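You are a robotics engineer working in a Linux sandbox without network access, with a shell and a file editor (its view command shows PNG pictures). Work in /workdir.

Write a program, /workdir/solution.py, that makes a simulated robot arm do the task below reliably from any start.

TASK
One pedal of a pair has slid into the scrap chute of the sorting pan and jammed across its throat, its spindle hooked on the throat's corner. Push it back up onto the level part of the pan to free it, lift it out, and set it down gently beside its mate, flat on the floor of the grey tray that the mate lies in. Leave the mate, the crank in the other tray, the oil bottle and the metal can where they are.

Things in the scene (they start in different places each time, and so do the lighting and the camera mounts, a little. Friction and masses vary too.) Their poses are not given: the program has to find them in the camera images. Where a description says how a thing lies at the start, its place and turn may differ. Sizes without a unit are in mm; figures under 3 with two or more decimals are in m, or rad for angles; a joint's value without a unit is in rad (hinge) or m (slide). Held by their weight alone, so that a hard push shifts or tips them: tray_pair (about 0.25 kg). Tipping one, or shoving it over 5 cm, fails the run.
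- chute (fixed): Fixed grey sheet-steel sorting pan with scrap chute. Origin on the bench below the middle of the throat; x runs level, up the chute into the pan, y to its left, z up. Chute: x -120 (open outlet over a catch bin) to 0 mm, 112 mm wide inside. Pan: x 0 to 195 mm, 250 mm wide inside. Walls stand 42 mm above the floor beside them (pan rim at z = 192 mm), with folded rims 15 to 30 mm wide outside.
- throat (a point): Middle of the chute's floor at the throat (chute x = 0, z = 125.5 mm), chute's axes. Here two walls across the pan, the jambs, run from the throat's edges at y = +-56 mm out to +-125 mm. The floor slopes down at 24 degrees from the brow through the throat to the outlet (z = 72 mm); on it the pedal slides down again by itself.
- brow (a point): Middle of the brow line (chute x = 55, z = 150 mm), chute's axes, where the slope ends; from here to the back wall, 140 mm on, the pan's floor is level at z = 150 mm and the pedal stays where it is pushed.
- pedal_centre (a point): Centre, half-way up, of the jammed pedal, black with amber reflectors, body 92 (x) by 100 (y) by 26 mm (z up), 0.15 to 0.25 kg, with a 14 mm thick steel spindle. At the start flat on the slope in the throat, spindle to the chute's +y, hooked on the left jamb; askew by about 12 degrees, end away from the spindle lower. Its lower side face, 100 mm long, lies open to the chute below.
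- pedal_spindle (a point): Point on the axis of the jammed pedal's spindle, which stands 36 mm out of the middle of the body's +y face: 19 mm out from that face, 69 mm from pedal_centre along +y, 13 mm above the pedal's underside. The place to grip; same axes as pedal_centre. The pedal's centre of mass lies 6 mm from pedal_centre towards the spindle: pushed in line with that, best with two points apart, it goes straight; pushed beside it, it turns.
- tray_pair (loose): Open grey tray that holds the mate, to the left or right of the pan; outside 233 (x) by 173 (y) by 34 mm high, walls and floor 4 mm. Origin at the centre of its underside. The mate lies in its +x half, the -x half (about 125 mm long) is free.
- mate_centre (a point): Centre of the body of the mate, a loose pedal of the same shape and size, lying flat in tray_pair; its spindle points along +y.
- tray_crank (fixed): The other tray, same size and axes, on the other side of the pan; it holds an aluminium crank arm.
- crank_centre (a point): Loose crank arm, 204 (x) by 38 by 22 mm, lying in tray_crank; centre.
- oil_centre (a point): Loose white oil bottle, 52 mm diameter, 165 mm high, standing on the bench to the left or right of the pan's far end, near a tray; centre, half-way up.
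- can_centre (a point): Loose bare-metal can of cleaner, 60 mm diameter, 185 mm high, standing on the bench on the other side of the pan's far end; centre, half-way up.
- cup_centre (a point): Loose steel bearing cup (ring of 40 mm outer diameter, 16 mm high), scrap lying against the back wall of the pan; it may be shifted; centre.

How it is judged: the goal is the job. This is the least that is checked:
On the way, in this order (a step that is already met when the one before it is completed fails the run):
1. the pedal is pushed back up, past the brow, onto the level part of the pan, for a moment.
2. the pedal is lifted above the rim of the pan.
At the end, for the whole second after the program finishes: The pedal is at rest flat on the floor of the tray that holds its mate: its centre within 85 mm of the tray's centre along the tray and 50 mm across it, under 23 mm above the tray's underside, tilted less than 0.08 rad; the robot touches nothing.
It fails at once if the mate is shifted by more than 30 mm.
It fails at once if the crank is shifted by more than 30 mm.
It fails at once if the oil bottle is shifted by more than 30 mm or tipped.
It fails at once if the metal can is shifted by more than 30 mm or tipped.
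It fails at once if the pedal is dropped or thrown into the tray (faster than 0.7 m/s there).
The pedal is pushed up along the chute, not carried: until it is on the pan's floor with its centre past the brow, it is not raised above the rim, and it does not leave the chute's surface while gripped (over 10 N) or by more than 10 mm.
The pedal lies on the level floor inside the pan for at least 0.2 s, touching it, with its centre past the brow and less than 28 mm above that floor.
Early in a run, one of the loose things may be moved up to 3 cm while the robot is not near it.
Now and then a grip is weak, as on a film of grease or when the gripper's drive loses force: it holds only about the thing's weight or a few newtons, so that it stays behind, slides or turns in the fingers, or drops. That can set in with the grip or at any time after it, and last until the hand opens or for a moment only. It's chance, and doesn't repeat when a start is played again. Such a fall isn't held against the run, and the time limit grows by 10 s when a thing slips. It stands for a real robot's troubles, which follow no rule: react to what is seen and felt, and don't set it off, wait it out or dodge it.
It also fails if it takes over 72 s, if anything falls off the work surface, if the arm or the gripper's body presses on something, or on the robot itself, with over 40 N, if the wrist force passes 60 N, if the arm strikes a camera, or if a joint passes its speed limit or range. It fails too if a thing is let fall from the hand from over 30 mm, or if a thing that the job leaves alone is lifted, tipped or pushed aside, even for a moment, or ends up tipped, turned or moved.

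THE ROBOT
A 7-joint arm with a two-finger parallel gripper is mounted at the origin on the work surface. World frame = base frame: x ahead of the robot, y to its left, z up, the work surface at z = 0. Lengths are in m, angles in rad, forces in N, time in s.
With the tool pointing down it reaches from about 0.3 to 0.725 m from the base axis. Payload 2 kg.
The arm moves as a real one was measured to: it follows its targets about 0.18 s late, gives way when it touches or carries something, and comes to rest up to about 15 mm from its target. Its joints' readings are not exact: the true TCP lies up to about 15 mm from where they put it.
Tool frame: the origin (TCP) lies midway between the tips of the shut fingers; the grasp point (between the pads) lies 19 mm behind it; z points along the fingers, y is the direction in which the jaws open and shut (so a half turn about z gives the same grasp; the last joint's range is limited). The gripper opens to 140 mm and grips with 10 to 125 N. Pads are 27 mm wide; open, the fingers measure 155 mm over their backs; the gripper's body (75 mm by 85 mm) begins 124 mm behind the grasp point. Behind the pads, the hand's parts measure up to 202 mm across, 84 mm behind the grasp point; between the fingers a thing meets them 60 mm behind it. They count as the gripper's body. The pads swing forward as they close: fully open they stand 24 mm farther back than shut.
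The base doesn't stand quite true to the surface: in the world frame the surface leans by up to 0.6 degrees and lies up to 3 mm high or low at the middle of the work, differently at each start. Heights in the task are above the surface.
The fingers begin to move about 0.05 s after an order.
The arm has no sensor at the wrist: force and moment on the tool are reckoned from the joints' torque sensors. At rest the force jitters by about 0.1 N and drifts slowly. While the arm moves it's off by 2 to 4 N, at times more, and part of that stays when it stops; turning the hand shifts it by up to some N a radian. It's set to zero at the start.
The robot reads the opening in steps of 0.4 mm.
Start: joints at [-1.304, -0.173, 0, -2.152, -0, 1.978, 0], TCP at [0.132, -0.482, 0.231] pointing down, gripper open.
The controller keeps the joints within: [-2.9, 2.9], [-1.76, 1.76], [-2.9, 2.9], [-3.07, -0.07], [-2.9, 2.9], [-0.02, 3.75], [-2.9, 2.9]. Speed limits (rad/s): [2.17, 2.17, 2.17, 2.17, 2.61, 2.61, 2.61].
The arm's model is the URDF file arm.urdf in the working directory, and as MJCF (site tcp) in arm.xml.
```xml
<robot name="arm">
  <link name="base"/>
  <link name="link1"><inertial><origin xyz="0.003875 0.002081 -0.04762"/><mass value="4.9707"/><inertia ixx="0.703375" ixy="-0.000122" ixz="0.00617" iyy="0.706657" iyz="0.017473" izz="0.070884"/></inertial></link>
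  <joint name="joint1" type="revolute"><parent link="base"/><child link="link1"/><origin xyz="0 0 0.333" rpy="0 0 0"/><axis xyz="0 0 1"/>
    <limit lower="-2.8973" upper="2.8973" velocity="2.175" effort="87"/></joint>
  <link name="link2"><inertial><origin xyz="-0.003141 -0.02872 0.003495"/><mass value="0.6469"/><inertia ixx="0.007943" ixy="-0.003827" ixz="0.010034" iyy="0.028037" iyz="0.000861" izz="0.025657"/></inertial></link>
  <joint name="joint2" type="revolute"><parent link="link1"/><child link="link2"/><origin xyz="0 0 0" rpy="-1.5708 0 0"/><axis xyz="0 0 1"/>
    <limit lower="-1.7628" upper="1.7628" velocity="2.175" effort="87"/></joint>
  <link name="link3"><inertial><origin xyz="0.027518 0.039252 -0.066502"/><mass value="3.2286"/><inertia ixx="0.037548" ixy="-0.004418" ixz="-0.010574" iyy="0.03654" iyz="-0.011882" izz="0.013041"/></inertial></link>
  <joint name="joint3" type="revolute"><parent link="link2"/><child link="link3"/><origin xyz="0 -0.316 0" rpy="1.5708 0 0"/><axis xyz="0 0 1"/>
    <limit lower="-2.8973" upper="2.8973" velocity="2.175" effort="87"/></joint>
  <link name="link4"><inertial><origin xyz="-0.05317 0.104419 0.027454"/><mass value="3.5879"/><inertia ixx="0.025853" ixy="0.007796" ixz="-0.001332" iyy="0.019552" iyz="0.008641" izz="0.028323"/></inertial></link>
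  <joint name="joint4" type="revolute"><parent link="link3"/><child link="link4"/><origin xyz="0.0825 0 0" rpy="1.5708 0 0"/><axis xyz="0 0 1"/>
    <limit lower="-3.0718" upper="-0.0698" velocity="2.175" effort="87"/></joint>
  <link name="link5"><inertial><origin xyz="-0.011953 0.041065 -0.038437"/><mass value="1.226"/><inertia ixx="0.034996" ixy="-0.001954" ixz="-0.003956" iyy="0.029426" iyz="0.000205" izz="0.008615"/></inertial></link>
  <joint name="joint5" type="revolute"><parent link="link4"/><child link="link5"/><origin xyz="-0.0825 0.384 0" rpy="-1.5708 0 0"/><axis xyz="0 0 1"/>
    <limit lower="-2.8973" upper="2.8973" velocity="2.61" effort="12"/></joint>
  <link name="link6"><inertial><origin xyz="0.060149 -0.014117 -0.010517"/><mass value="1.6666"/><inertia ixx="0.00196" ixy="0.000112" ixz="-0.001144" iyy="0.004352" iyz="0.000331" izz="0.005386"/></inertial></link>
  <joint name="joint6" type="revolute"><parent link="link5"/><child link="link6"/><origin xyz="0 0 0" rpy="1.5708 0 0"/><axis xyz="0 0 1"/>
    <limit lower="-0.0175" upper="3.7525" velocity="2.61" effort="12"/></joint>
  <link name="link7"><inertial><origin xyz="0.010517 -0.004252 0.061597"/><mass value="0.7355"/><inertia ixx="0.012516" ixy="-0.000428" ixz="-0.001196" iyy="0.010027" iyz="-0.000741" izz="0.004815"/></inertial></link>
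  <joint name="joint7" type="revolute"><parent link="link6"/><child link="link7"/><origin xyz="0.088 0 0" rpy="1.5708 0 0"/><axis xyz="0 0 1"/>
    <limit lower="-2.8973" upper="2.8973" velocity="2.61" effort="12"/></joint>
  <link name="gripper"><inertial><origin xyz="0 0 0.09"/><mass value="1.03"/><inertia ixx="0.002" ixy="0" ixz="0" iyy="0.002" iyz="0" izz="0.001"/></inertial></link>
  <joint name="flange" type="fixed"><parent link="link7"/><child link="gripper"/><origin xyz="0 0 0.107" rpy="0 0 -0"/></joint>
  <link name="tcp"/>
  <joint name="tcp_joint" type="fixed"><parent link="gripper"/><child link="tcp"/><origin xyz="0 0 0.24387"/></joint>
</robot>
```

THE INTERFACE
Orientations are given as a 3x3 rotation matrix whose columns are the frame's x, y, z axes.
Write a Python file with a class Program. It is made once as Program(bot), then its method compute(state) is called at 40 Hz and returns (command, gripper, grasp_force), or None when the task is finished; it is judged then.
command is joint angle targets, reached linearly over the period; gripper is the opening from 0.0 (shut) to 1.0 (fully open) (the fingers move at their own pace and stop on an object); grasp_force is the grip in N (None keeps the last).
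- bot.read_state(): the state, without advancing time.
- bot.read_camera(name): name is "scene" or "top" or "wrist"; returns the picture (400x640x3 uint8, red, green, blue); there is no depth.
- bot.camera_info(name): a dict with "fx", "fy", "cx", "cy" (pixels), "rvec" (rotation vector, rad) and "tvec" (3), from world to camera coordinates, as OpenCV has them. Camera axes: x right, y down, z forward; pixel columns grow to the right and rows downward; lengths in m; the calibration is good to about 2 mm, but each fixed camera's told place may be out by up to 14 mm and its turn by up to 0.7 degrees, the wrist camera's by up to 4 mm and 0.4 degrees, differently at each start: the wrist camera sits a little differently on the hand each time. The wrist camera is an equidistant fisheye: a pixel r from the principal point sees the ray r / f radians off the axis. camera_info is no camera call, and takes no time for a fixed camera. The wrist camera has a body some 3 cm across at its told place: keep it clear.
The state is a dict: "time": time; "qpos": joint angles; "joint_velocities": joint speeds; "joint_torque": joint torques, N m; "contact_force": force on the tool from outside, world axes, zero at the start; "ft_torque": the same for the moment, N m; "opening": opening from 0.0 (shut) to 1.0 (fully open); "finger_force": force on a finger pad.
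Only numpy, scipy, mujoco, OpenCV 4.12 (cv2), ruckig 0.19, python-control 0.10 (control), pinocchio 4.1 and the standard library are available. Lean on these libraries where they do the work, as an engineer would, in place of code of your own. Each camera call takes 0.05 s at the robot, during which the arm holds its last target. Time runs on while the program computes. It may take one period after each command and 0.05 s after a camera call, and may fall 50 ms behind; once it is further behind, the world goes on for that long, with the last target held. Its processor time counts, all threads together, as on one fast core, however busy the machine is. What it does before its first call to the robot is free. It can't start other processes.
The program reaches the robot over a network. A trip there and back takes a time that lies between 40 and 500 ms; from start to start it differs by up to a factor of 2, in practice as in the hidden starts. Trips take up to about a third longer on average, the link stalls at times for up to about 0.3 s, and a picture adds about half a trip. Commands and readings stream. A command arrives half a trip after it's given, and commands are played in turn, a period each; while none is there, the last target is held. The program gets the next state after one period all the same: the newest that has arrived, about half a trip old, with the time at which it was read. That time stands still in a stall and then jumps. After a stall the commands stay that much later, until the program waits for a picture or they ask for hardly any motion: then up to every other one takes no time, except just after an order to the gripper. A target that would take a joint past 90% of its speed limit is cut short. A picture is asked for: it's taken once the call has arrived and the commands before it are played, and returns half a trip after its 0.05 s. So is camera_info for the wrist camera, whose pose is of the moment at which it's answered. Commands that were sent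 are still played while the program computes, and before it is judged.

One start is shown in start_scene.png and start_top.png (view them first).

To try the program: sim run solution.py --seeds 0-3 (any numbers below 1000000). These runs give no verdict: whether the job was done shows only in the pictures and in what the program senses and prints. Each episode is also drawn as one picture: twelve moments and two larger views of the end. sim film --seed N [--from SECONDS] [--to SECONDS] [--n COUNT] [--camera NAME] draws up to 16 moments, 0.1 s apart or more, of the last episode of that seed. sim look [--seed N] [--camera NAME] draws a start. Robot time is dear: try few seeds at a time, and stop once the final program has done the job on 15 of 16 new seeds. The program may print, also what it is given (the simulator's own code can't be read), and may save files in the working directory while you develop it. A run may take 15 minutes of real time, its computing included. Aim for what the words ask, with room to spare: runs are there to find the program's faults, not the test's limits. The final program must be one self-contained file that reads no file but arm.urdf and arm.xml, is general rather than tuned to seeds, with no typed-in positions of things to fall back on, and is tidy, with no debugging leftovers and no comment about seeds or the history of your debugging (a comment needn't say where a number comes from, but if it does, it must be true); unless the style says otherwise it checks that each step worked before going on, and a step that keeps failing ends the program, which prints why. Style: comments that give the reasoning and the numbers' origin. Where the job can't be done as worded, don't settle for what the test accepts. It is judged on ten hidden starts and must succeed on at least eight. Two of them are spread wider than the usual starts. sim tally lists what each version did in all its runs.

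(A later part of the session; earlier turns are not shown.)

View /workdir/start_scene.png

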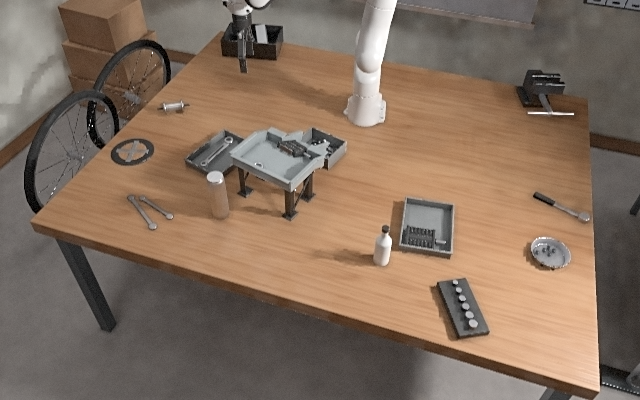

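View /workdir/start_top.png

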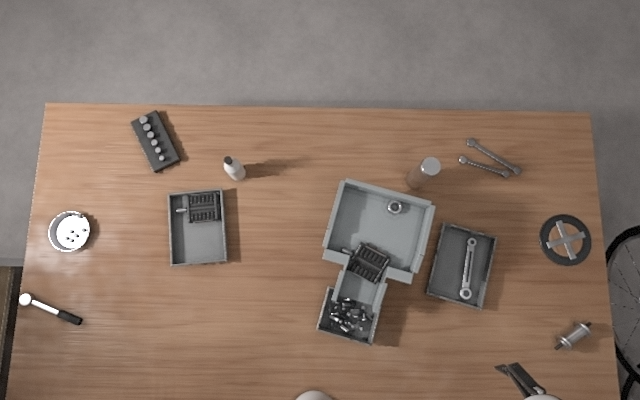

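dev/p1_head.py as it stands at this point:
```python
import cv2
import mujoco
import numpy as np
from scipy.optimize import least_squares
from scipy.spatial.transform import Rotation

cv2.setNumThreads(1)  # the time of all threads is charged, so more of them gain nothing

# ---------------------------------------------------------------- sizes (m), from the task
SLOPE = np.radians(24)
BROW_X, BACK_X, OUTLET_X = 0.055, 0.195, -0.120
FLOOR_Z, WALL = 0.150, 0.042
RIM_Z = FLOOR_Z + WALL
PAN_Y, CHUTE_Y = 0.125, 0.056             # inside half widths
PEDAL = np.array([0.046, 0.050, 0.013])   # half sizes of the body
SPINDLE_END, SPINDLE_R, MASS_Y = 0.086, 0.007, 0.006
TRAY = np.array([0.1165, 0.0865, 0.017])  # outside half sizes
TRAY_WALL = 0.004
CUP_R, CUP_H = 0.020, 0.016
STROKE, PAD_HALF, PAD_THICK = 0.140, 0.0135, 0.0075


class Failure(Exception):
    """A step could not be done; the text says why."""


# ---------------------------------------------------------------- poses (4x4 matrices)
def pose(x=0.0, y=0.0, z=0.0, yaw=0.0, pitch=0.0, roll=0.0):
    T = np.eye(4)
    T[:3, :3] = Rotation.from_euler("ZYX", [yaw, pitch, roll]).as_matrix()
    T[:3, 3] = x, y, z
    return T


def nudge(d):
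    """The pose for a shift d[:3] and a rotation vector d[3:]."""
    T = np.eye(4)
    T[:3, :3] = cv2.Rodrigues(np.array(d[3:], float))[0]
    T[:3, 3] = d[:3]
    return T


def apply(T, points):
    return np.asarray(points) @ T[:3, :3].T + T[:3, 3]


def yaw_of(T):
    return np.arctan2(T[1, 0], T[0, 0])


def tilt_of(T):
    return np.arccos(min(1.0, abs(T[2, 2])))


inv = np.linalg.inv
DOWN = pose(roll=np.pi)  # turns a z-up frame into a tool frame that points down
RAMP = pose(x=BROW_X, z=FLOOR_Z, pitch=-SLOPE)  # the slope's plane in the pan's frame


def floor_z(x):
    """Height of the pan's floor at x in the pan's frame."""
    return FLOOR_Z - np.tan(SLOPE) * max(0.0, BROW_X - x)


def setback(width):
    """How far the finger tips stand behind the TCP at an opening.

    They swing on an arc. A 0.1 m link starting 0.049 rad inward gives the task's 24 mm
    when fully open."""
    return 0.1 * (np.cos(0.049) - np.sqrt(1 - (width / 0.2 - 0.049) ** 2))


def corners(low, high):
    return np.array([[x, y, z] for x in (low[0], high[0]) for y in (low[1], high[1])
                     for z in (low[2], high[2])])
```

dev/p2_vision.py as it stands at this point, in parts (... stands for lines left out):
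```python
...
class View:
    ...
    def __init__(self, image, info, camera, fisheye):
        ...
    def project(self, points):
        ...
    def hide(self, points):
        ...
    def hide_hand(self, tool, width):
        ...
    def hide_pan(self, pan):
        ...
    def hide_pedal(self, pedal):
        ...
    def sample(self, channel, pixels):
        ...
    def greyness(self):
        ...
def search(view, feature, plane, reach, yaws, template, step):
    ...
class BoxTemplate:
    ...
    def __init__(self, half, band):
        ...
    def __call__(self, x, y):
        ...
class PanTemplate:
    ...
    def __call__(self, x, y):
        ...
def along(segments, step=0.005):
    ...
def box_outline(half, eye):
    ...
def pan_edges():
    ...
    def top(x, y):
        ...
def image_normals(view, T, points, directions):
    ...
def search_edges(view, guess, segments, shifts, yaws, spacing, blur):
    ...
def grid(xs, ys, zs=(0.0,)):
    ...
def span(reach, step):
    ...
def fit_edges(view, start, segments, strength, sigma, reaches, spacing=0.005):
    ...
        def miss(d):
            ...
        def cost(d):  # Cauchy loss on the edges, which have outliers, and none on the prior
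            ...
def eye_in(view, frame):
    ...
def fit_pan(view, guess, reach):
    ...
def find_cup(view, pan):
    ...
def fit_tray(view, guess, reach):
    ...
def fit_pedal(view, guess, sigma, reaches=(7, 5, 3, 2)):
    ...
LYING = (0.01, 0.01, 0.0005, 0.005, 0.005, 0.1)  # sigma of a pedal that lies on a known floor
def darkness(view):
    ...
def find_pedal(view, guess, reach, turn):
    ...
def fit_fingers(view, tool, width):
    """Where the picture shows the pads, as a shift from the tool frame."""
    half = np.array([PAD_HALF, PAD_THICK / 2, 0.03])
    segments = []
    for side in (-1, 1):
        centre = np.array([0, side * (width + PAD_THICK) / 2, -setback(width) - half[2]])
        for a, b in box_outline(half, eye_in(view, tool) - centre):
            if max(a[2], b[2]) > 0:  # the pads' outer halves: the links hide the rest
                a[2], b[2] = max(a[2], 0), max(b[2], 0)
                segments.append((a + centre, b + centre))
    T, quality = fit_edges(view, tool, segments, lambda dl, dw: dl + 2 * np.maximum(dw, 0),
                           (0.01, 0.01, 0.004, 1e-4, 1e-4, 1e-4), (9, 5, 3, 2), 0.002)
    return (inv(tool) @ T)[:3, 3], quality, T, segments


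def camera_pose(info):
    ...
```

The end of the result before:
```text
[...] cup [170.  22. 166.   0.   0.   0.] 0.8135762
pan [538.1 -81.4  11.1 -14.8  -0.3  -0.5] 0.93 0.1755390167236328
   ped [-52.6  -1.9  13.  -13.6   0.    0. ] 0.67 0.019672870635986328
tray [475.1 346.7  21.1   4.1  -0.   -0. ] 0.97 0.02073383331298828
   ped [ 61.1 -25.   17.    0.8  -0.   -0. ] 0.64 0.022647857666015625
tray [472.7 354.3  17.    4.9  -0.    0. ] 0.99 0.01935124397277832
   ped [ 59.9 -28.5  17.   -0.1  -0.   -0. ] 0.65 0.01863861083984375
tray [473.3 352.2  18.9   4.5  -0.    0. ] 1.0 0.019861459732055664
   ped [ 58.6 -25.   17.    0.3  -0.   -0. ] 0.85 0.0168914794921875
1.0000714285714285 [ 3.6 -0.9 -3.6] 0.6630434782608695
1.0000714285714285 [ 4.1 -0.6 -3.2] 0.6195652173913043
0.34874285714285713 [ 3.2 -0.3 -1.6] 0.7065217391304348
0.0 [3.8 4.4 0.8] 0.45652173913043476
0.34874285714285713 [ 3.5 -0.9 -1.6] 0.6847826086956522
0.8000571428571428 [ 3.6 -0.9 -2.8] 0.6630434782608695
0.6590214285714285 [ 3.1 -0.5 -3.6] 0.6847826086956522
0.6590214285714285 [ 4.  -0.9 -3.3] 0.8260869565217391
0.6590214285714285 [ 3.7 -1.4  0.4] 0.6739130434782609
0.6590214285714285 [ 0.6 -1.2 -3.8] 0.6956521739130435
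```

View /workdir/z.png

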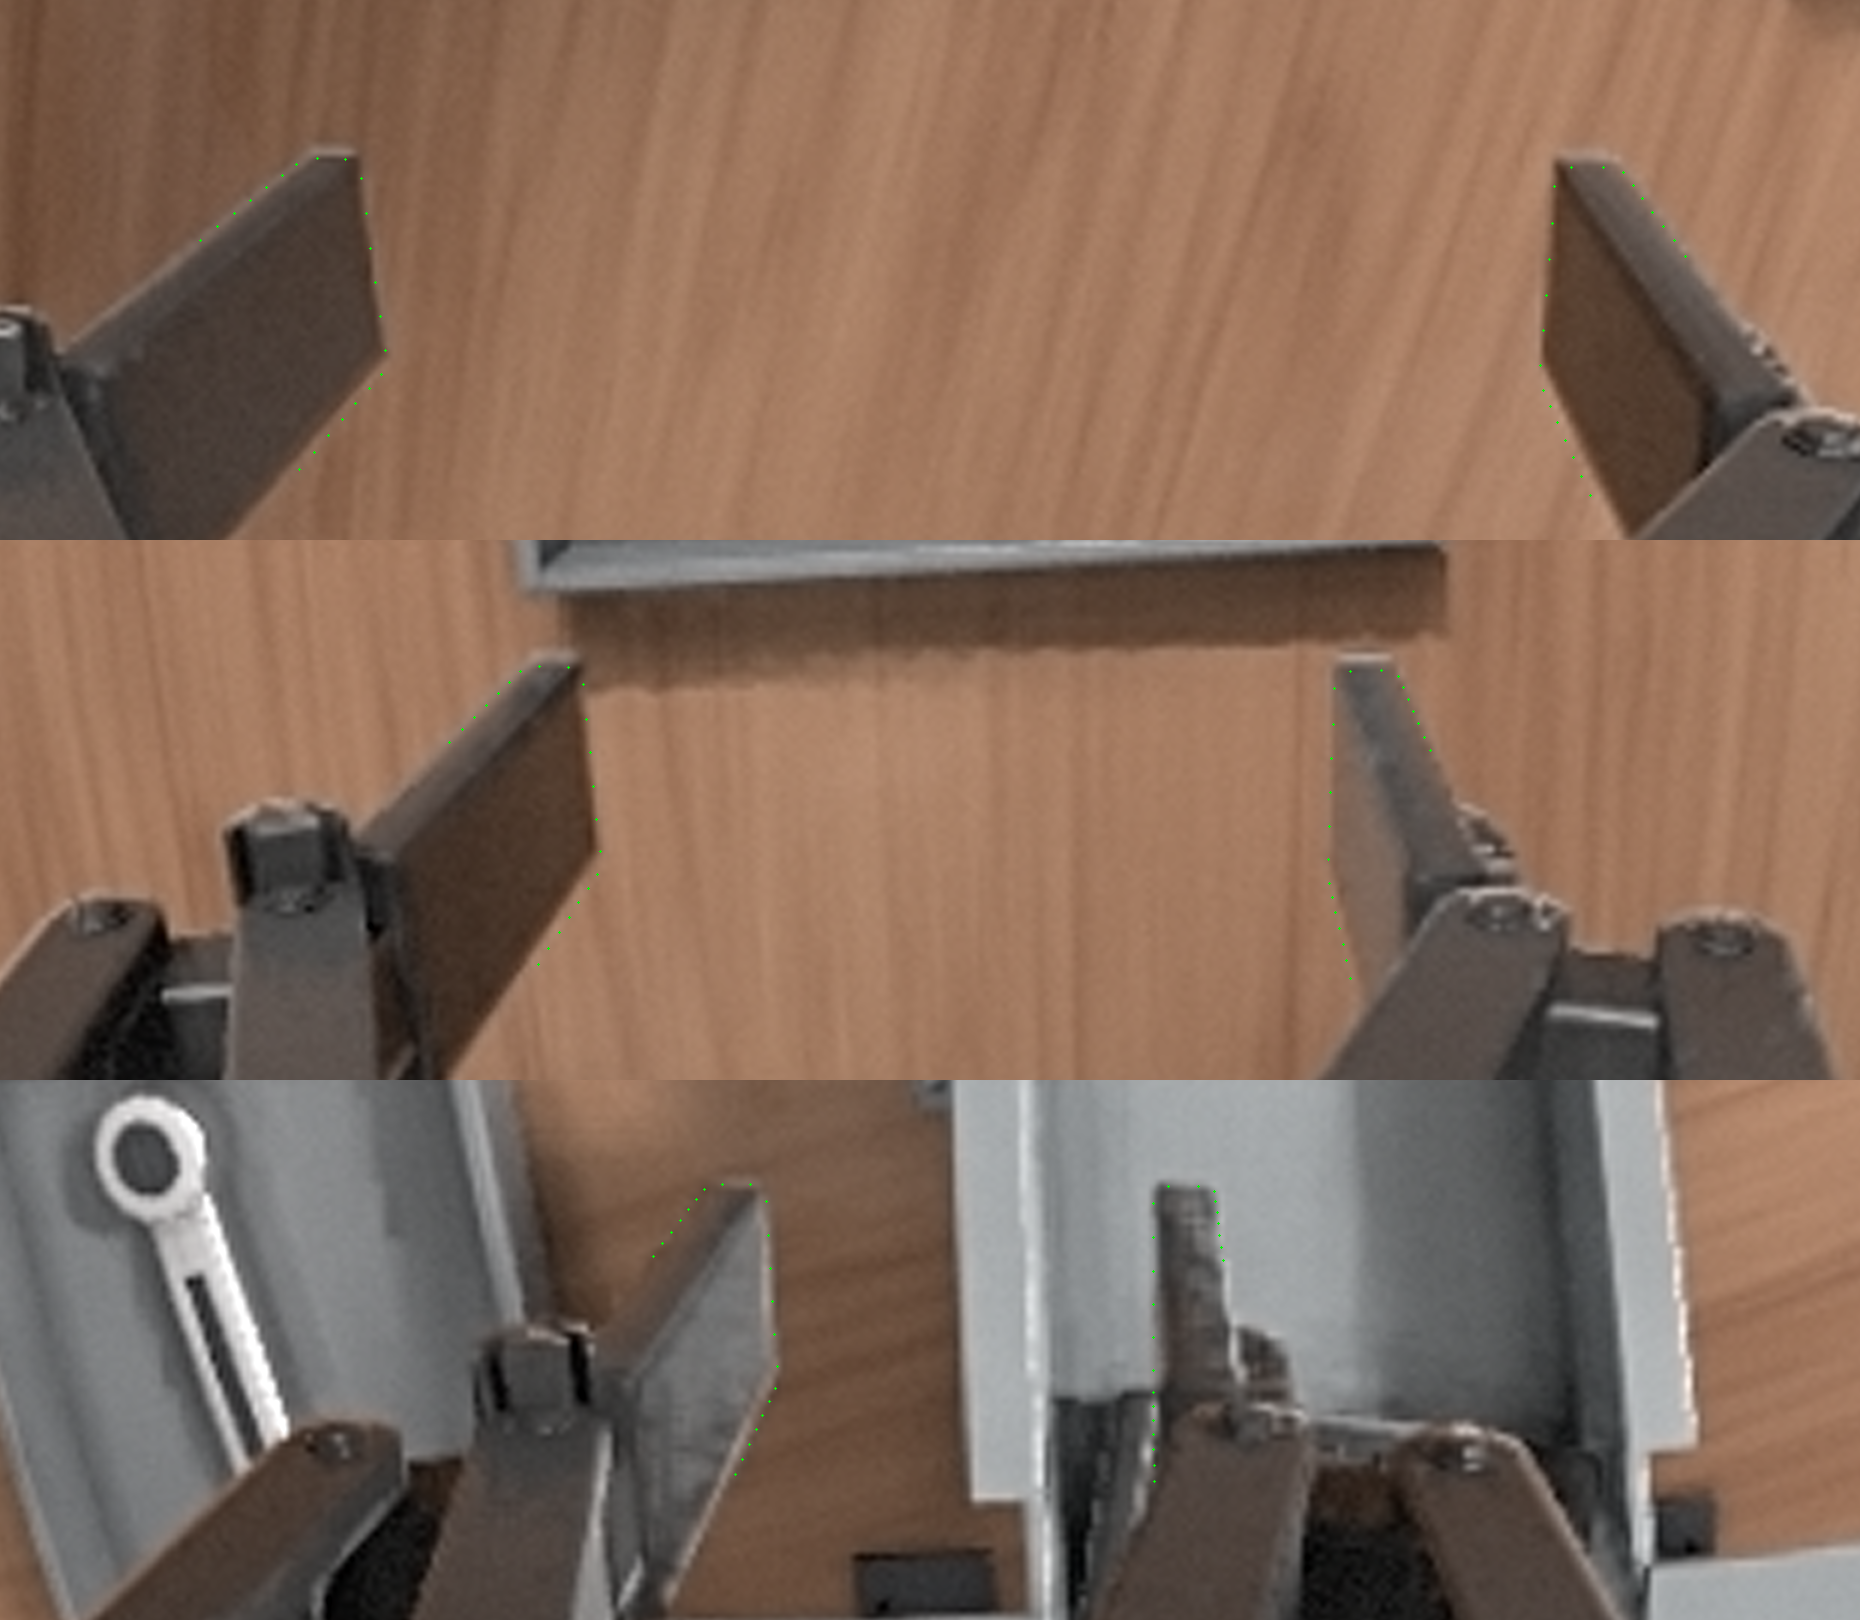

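```bash
cd /workdir; sed -i 's/^import numpy as np/import numpy as np\nimport ruckig/' dev/p1_head.py
sed -i 's/    return (inv(tool) @ T)\[:3, 3\], quality, T, segments/    return (inv(tool) @ T)[:3, 3], quality/' dev/p2_vision.py
cat > dev/p3_arm.py <<'E'
# ---------------------------------------------------------------- the arm
PERIOD = 0.025


class Arm:
    """Kinematics, and the joint targets that make the soft arm follow a path.

    The arm behaves as springs and dampers, in its joints and at its flange, working against
    dry friction. Left alone, the friction stops it up to 15 mm short, more than the room in
    the tray. So each target is led by the deflection that supplies the torque needed. The
    gains are round values that fit recorded motions; the friction was read off the same records."""
    JOINT_K = np.diag([40.0, 30, 50, 25, 35, 25, 10])
    JOINT_D = np.diag([4.0, 6, 5, 5, 3, 2, 1])
    FLANGE_K = np.diag([400.0] * 3 + [15] * 3)
    FLANGE_D = np.diag([37.0] * 3 + [2] * 3)
    FRICTION_UP = np.array([0.58, 0.92, 0.35, 1.3, 0.7, 0.38, 0.39])
    FRICTION_DOWN = np.array([-0.92, -1.33, -0.92, -1.28, -0.7, -0.42, -0.67])
    FREE = [0, 1, 3, 4, 5, 6]  # joint 3 stays put, so that one pose has one posture

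    def __init__(self):
        self.model = mujoco.MjModel.from_xml_path("arm.xml")
        self.data = mujoco.MjData(self.model)
        self.low, self.high = self.model.jnt_range.T + [[0.06], [-0.06]]

    def tool(self, q):
        self.data.qpos[:] = q
        mujoco.mj_kinematics(self.model, self.data)
        mujoco.mj_comPos(self.model, self.data)
        T = np.eye(4)
        T[:3, :3], T[:3, 3] = self.data.site_xmat[0].reshape(3, 3), self.data.site_xpos[0]
        return T

    def jacobian(self, point):
        """Of a point on the hand, at the joint angles last given to tool()."""
        J = np.zeros((6, 7))
        mujoco.mj_jac(self.model, self.data, J[:3], J[3:], point, self.model.site_bodyid[0])
        return J

    def solve(self, tool, q):
        """Joint angles near q for a tool pose, or None if it is out of reach."""
        q = q.copy()
        for _ in range(40):
            now = self.tool(q)
            error = np.r_[tool[:3, 3] - now[:3, 3], cv2.Rodrigues(tool[:3, :3] @ now[:3, :3].T)[0].ravel()]
            if abs(error).max() < 2e-5:
                return q if np.all((q > self.low) & (q < self.high)) else None
            J = self.jacobian(now[:3, 3].copy())[:, self.FREE]
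            step = np.linalg.solve(J.T @ J + 1e-5 * np.eye(6), J.T @ error)
            q[self.FREE] += step / max(1.0, abs(step).max() / 0.4)
        return None

    def target(self, q, velocity, acceleration, sense, force):
        """The target for a point of a path. `sense`, from -1 to 1, is the way each joint is
        sliding; `force` is what the hand has to exert."""
        tcp = self.tool(q)[:3, 3]
        J = self.jacobian(self.data.xpos[self.model.site_bodyid[0]].copy())
        mujoco.mj_forward(self.model, self.data)
        torque = np.zeros(7)
        mujoco.mj_mulM(self.model, self.data, torque, acceleration)
        torque += (self.JOINT_D + J.T @ self.FLANGE_D @ J) @ velocity
        torque += (self.FRICTION_UP * (1 + sense) + self.FRICTION_DOWN * (1 - sense)) / 2
        torque += self.jacobian(tcp)[:3].T @ force
        return q + np.linalg.solve(self.JOINT_K + J.T @ self.FLANGE_K @ J, torque)


def coordinates(hand, near_yaw):
    """x, y, z, yaw, pitch, roll of a hand pose, with the yaw within half a turn of `near_yaw`."""
    yaw, pitch, roll = Rotation.from_matrix(hand[:3, :3]).as_euler("ZYX")
    return np.r_[hand[:3, 3], near_yaw + (yaw - near_yaw + np.pi) % (2 * np.pi) - np.pi, pitch, roll]


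def stroke(change, speed):
    """A straight, jerk-limited move by `change` (six coordinates), one row per period."""
    limit = np.array([speed] * 3 + [1.3, 0.6, 0.6])
    duration = max(np.linalg.norm(change[:3]) / speed, *(abs(change[3:]) / limit[3:]), 1e-3)
    plan, trajectory = ruckig.InputParameter(1), ruckig.Trajectory(1)
    plan.target_position = [duration]  # measured in seconds at full speed
    plan.max_velocity, plan.max_acceleration, plan.max_jerk = [1.0], [3.0], [18.0]
    ruckig.Ruckig(1).calculate(plan, trajectory)
    times = np.arange(PERIOD, trajectory.duration + PERIOD, PERIOD)
    return np.outer([trajectory.at_time(min(t, trajectory.duration))[0][0] / duration for t in times], change)


def blend(start, legs):
    """Joins (goal, speed) legs; each begins while the one before is still braking."""
    path = start[None]
    for n, (goal, speed) in enumerate(legs):
        leg = stroke(goal - path[-1], speed)
        overlap = min(16, len(leg) // 2, len(path) // 2) if n else 0
        path = np.vstack([path, np.tile(path[-1], (len(leg) - overlap, 1))])
        path[-len(leg):] += leg
    return path


E
cat > dev/p4_job.py <<'E'
# ---------------------------------------------------------------- the job
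FAST, CAREFUL, SLOW = 0.35, 0.10, 0.05  # m/s
GRIP_FORCE = 70.0
PEDAL_WEIGHT = 2.0


def level(T):
    return pose(*T[:3, 3], yaw=yaw_of(T))


def raised(T, height):
    return pose(z=height) @ T


def at_height(T, z):
    return raised(T, z - T[2, 3])


def show(T):
    return np.r_[T[:3, 3] * 1e3, Rotation.from_matrix(T[:3, :3]).as_euler("ZYX", degrees=True)].round(1).tolist()


class Program:
    def __init__(self, bot):
        self.bot, self.arm = bot, Arm()
        self.width, self.force, self.sense = STROKE, np.zeros(3), np.zeros(7)
        self.state = self.q = self.command = self.where = None
        self.steps = self.job()

    def compute(self, state):
        self.state = state
        try:
            next(self.steps)
        except StopIteration:
            return None
        except Failure as failure:
            self.say(f"giving up: {failure}")
            return None
        return self.command, self.width / STROKE, GRIP_FORCE

    def say(self, text):
        print(f"{self.state['time']:5.1f} s  {text}")

    # ------------------------------------------------------------ moving
    def hand(self):
        """The measured pose of the hand: the tool frame turned z-up. The camera is on its -x side."""
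        return self.arm.tool(self.state["qpos"]) @ DOWN

    def move(self, *legs):
        """Follows straight legs, each a (hand pose, speed)."""
        goals = [(coordinates(hand, np.arctan2(hand[1, 3], hand[0, 3])), speed) for hand, speed in legs]
        path = [self.q]
        for where in blend(self.where, goals)[1:]:
            q = self.arm.solve(pose(*where) @ DOWN, path[-1])
            if q is None:
                raise Failure(f"the hand cannot reach {where[:3].round(2)}")
            path.append(q)
        path = np.array(path + path[-1:])
        velocity = np.gradient(path, PERIOD, axis=0)
        acceleration = np.gradient(velocity, PERIOD, axis=0)
        for i in range(1, len(path)):
            ahead = velocity[min(i + 2, len(path) - 1)]
            self.sense = np.clip(self.sense + 0.5 * np.sign(ahead) * (abs(ahead) > 0.002), -1, 1)
            self.command = self.arm.target(path[i], velocity[i], acceleration[i], self.sense, self.force)
            self.q = path[i]
            yield
        self.where = goals[-1][0]

    def wait(self, seconds):
        self.command = self.arm.target(self.q, np.zeros(7), np.zeros(7), self.sense, self.force)
        for _ in range(round(seconds / PERIOD)):
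            yield

    def rest(self, call=None):
        """Waits until the arm has played all commands and stands still; gives the call's answer."""
        for _ in range(4):
            yield from self.wait(0.25)
            answer = call() if call else self.bot.camera_info("wrist")
            self.state = self.bot.read_state()
            if abs(self.state["joint_velocities"]).max() < 0.02:
                break
        self.say(f"   rest err {((self.hand()[:3,3]-self.where[:3])*1e3).round(1)} {((self.state['qpos']-self.q)*1e3).round(0)} F {self.state['contact_force'].round(1)} w {self.state['opening']*140:.1f} {self.state['finger_force']:.0f}")
        return answer

    def look(self):
        image = yield from self.rest(lambda: self.bot.read_camera("wrist"))
        tool = self.hand() @ DOWN
        view = View(image, self.lens, tool @ self.mount, True)
        view.hide_hand(tool, self.state["opening"] * STROKE)
        return view

    # ------------------------------------------------------------ steps
    def calibrate(self):
        image, self.lens = self.bot.read_camera("wrist"), self.bot.camera_info("wrist")
        tool = self.hand() @ DOWN
        view = View(image, self.lens, camera_pose(self.lens), True)
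        shift, quality = fit_fingers(view, tool, self.state["opening"] * STROKE)
        self.say(f"mount {(shift*1e3).round(1)} {quality:.2f}")
        self.mount = pose(*-shift) @ inv(tool) @ view.camera

    def survey(self):
        info = self.bot.camera_info("top")
        view = View(self.bot.read_camera("top"), info, camera_pose(info), False)
        yaws, grey = np.radians(np.arange(-45, 46, 3)), view.greyness()
        rim = pose(PanTemplate.CENTRE, z=RIM_Z - 0.01)
        plane, score = search(view, grey, pose(0.55) @ rim, (0.25, 0.4), yaws, PanTemplate(), 0.004)
        self.pan = plane @ inv(rim)
        self.say(f"pan {show(self.pan)} {score:.2f}")
        view.hide_pan(self.pan)
        options = []
        for side in (-1, 1):
            area = pose(0.5, self.pan[1, 3] + side * 0.38, 2 * TRAY[2])
            plane, score = search(view, grey, area, (0.25, 0.25), yaws, BoxTemplate(TRAY, 0.015), 0.004)
            tray = at_height(plane, 0)
            x = grid(span(0.035, 0.005), span(0.035, 0.005))
            l = [np.median(view.sample(view.light, view.project(apply(tray, x + [s * 0.058, -0.02, 0.02]))[None])) for s in (-1, 1)]
            self.say(f"tray {show(tray)} {score:.2f} {l[0]-l[1]:.2f}")
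            options.append((l[0] - l[1], tray))
        self.tray = max(options, key=lambda o: o[0])[1]

    def job(self):
        self.q = np.array(self.state["qpos"])
        self.where = coordinates(self.hand(), self.q[0])
        self.survey()
        self.calibrate()
        rough = self.pan
        view_pose = self.pan @ pose(0.10, -0.02, 0.29)
        yield from self.move((at_height(self.hand(), 0.29), FAST), (view_pose, FAST))
        view = yield from self.look()
        self.pan, quality = fit_pan(view, self.pan, 0.048)
        self.say(f"pan {show(self.pan)} {quality:.2f}")
        self.tray = pose(*(self.pan - rough)[:3, 3]) @ self.tray
        pedal, quality = find_pedal(view, self.pan @ RAMP @ pose(-0.053, 0, PEDAL[2], -0.21), 0.016, 0.14)
        self.say(f"pedal {show(inv(self.pan @ RAMP) @ pedal)} {quality:.2f}")

        def pusher(x, up=0.0):  # the pads' leading edges at x
            return level(self.pan @ pose(x - PAD_HALF, 0.002, floor_z(x) + 0.010 + up - setback(0.056)))
        x0 = apply(inv(self.pan) @ pedal, corners(-PEDAL, PEDAL))[:, 0].min() - 0.012
        self.width = 0.056
        yield from self.move((pusher(x0, 0.11), FAST), (pusher(x0, 0.06), FAST))
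        view = yield from self.look()
        yield from self.move((pusher(x0), CAREFUL))
        yield from self.rest()
        yield from self.move((pusher(BROW_X + 0.004), SLOW))
        yield from self.rest()
        pedal = self.pan @ pose(BROW_X + 0.004 + PEDAL[0], 0, FLOOR_Z + PEDAL[2])
        turn = np.pi / 2 * np.sign(self.tray[1, 3] - self.pan[1, 3])
        back = pusher(BROW_X - 0.006, 0.01)
        hover = level(pedal @ pose(z=0.06, yaw=turn))
        yield from self.move((back, CAREFUL), (at_height(back, hover[2, 3]), 0.2))
        self.width = STROKE
        yield from self.move((hover, FAST))
        view = yield from self.look()
        self.pan, quality = fit_pan(view, self.pan, 0.02)
        self.say(f"pan {show(self.pan)} {quality:.2f}")
        pedal, quality = find_pedal(view, self.pan @ pose(0.1, 0, FLOOR_Z + PEDAL[2]), 0.04, 0.42)
        self.say(f"pedal {show(inv(self.pan) @ pedal)} {quality:.2f}")
        view.hide_pedal(pedal)
        cup, quality = find_cup(view, self.pan)
        cy = (inv(pedal) @ cup)[1, 3]
        self.say(f"cup {show(inv(self.pan) @ cup)} {quality:.2f}")
        y = MASS_Y if abs(cy - MASS_Y) > 0.036 else cy + 0.036 * np.sign(MASS_Y - cy)
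        grip = pose(0, y, -PEDAL[2] + 0.004 - setback(0.092), turn)
        self.width = 0.112
        grasp = level(pedal @ grip)
        yield from self.move((raised(grasp, 0.04), CAREFUL), (grasp, CAREFUL))
        yield from self.rest()
        self.width = 0.0
        yield from self.wait(0.3)
        yield from self.rest()
        held = inv(self.hand()) @ pedal
        held = pose(held[0, 3], 0, held[2, 3], -turn)
        self.force = np.array([0, 0, PEDAL_WEIGHT])
        up = raised(grasp, WALL + 0.03)
        yield from self.move((up, 0.15))
        view = yield from self.look()
        T, quality = fit_pedal(view, self.hand() @ held, (0.001, 0.01, 0.003, 0.05, 0.003, 0.003))
        self.say(f"held {show(inv(self.hand() @ held) @ T)} {quality:.2f}")
        spot = pose(-0.05, -0.018, TRAY_WALL + PEDAL[2])
        yield from self.move((at_height(level(self.tray @ spot @ inv(held)), up[2, 3]), 0.25))
        for height, reach in ((0.05, 0.05), (0.035, 0.012)):
            view = yield from self.look()
            T, quality = fit_pedal(view, self.hand() @ held, (0.001, 0.01, 0.003, 0.05, 0.003, 0.003))
            self.say(f"held {show(inv(self.hand() @ held) @ T)} {quality:.2f}")
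            view.hide_pedal(self.hand() @ held)
            self.tray, quality = fit_tray(view, self.tray, reach)
            self.say(f"tray {show(self.tray)} {quality:.2f}")
            mate, quality = find_pedal(view, self.tray @ pose(0.058, -0.018, 0.017), 0.015, 0.14)
            self.say(f"mate {show(inv(self.tray) @ mate)} {quality:.2f}")
            goal = level(self.tray @ spot @ inv(held))
            yield from self.move((raised(goal, height), 0.2))
        yield from self.rest()
        self.say(f"goal z {goal[2,3]*1e3:.1f}")
        yield from self.move((raised(goal, -0.010), SLOW))
        yield from self.rest()
        self.force = np.zeros(3)
        down = at_height(goal, self.hand()[2, 3])
        yield from self.move((down, SLOW))
        self.width = 0.099
        yield from self.wait(0.3)
        yield from self.rest()
        yield from self.move((raised(down, 0.05), CAREFUL))
        self.width = STROKE
        yield from self.move((raised(down, 0.12), 0.2))
        view = yield from self.look()
        self.tray, quality = fit_tray(view, self.tray, 0.012)
        self.say(f"tray {show(self.tray)} {quality:.2f}")
        for guess in (spot, pose(0.058, -0.018, 0.017)):
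            mate, quality = find_pedal(view, self.tray @ guess, 0.015, 0.14)
            self.say(f"pedal {show(inv(self.tray) @ mate)} {quality:.2f}")
E
cat > dev/logger.py <<'E'


import pickle as _pk, time as _tm, os as _os
_Base = Program
class _Bot:
    def __init__(s, bot, owner): s.b, s.o = bot, owner
    def read_state(s): return s.b.read_state()
    def camera_info(s, n): return s.b.camera_info(n)
    def read_camera(s, n):
        im = s.b.read_camera(n); o = s.o
        o.pics.append(dict(name=n, im=im, st=s.b.read_state(), info=s.b.camera_info(n) if n != 'wrist' else None,
             **{k: getattr(o, k, None) for k in ('mount', 'lens', 'pan', 'tray', 'held', 'mate', 'pedal')}))
        return im
class Program(_Base):
    def __init__(s, bot):
        s.pics, s.trace = [], []
        super().__init__(_Bot(bot, s))
    def compute(s, st):
        try: r = super().compute(st)
        except Exception:
            import traceback; traceback.print_exc(); print(traceback.format_exc()); r = None
        s.trace.append((st, s.q, s.command, s.width, s.sense.copy()))
        if r is None:
            name = 'log/r%d.pkl' % (int(_tm.time() * 10) % 10**7)
            _pk.dump((s.trace, s.pics), open(name, 'wb')); print(name)
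        return r
E
cat > dev/build.sh <<'E'
cd /workdir; cat dev/p1_head.py dev/p2_vision.py dev/p3_arm.py dev/p4_job.py > solution.py; cat solution.py dev/logger.py > dev/logged.py
E
sh dev/build.sh; sim run dev/logged.py --seeds 1
```

```text
seed 1: ran (30.16 s, 0.5 s of it while the program computed)
  peaks (forces smoothed over 0.04 s; joint_speed as a share of its limit): {'wrist_N': 7.99, 'joint_speed': 0.58}
  printed:
      0.0 s  pan [495.4, 5.6, 0.0, 15.0, 0.0, 0.0] 1.72
      0.0 s  tray [540.0, -306.4, 0.0, -3.0, 0.0, 0.0] 1.54 0.81
      0.0 s  tray [456.0, 313.6, 0.0, -6.0, 0.0, 0.0] 1.48 -0.00
      0.0 s  mount [ 2.7  2.9 -2.6] 0.68
      3.6 s     rest err [0.8 1.1 0.3] [-6. -1.  7. -1. -0.  3.  1.] F [ 0.9  8.4 -0.2] w 140.0 0
      3.6 s  pan [513.7, -21.3, 6.5, 15.0, -0.2, -0.5] 0.98
      3.6 s  pedal [-70.3, -1.9, 13.0, -14.6, -0.0, 0.0] 0.49
      5.6 s     rest err [ 0.6 -0.2 -0.3] [-1.  3.  1.  2.  0.  0.  0.] F [1.6 9.  2.3] w 56.0 0
      7.0 s     rest err [0.3 0.  0.1] [-1.  1.  1.  1.  0. -0.  0.] F [1.9 9.  1.3] w 56.0 0
     11.0 s     rest err [-0.5 -0.1 -0.1] [-1. -1.  1. -1.  0. -0. -0.] F [ 0.8  8.  -0.5] w 56.0 0
     14.3 s     rest err [-0.3  0.3  0.2] [-0. -1.  1. -0.  0. -0. -0.] F [-0.2  1.  -1.4] w 140.0 0
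     14.3 s  pan [513.3, -21.6, 6.2, 15.0, -0.2, -1.1] 0.92
     14.3 s  pedal [102.2, 10.4, 163.0, 0.2, -0.0, 0.0] 0.55
     14.3 s  cup [170.0, -90.0, 166.0, -0.0, 0.0, 0.0] 0.61
     16.2 s     rest err [-1.2  0.1  0.4] [-1. -2.  1. -1.  0. -3.  0.] F [-0.8  0.5  0.3] w 112.0 0
     16.8 s     rest err [-0.6  0.2  0.9] [-1. -3.  1. -2.  0. -1.  0.] F [-0.9  0.3  2.9] w 89.0 75
     18.2 s     rest err [0.  0.2 1.1] [-1. -2.  1.  1.  0. -1.  0.] F [ 0.5  1.6 -2.6] w 89.0 75
     18.2 s  held [0.4, -2.4, -4.1, 0.0, -0.0, 1.4] 0.56
     20.6 s     rest err [-0.1  0.3  1.7] [ 5. -4. -4. -2.  0. -0.  0.] F [-1.   0.7 -2.6] w 89.0 75
     20.6 s  held [0.5, -2.6, -3.9, -0.0, -0.0, 1.2] 0.42
     20.6 s  tray [554.3, -339.7, 14.4, -2.9, -0.0, -0.0] 0.98
     20.6 s  mate [65.3, -32.8, 17.0, 0.7, 0.0, 0.0] 0.87
     22.4 s     rest err [-0.6  0.9  1.7] [ 6. -5. -4. -2.  0. -3.  1.] F [-1.5 -0.2 -1. ] w 89.0 75
     22.4 s  held [0.5, -2.9, -3.7, 0.0, -0.0, 1.0] 0.46
     22.4 s  tray [555.3, -335.7, 10.5, -2.6, -0.0, -0.1] 0.97
     22.4 s  mate [66.3, -8.4, 17.0, 0.8, 0.0, 0.0] 0.58
     23.4 s     rest err [-0.9  0.8  2.1] [ 5. -6. -4. -3.  0. -3.  1.] F [-1.5  0.6  0.3] w 89.0 75
     23.4 s  goal z 10.6
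     25.1 s     rest err [-0.6  0.8  7. ] [  5. -15.  -4.  -3.   0. -12.   1.] F [-1.8  1.   2.3] w 89.0 75
     26.4 s     rest err [-0.4  0.6  1.2] [ 5. -4. -4. -3.  0. -1.  0.] F [-1.   0.3 -0.5] w 99.1 0
     28.8 s     rest err [-0.3  0.8  1. ] [ 5. -4. -4. -3.  0. -0.  0.] F [-0.1 -1.3 -1.6] w 140.0 0
     28.8 s  tray [554.5, -337.5, 14.0, -2.6, 0.0, -0.1] 0.98
     28.8 s  pedal [-57.4, -29.2, 17.1, -1.4, 0.0, 0.0] 0.50
     28.8 s  pedal [65.6, -8.4, 17.0, 2.0, 0.0, 0.0] 0.59
    log/r2143135.pkl
seed 1 drawn, picture: /workdir/pics/film_2_1.png
1 run
```

View /workdir/pics/film_2_1.png

```bash
cd /workdir; cat > dev/sheet.py <<'E'
import cv2,numpy as np,pickle,sys
L,P=pickle.load(open(sys.argv[1],'rb'))
I=[cv2.resize(((p['im'][:340,100:540,::-1]/255.)**.75*255).astype('u1'),None,fx=1.5,fy=1.5,interpolation=cv2.INTER_CUBIC) for p in P if p['name']=='wrist'][1:]
while len(I)%3: I.append(I[0]*0)
cv2.imwrite('m.png',np.vstack([np.hstack(I[i:i+3]) for i in range(0,len(I),3)]))
E
python dev/sheet.py log/r2143135.pkl
```

View /workdir/m.png

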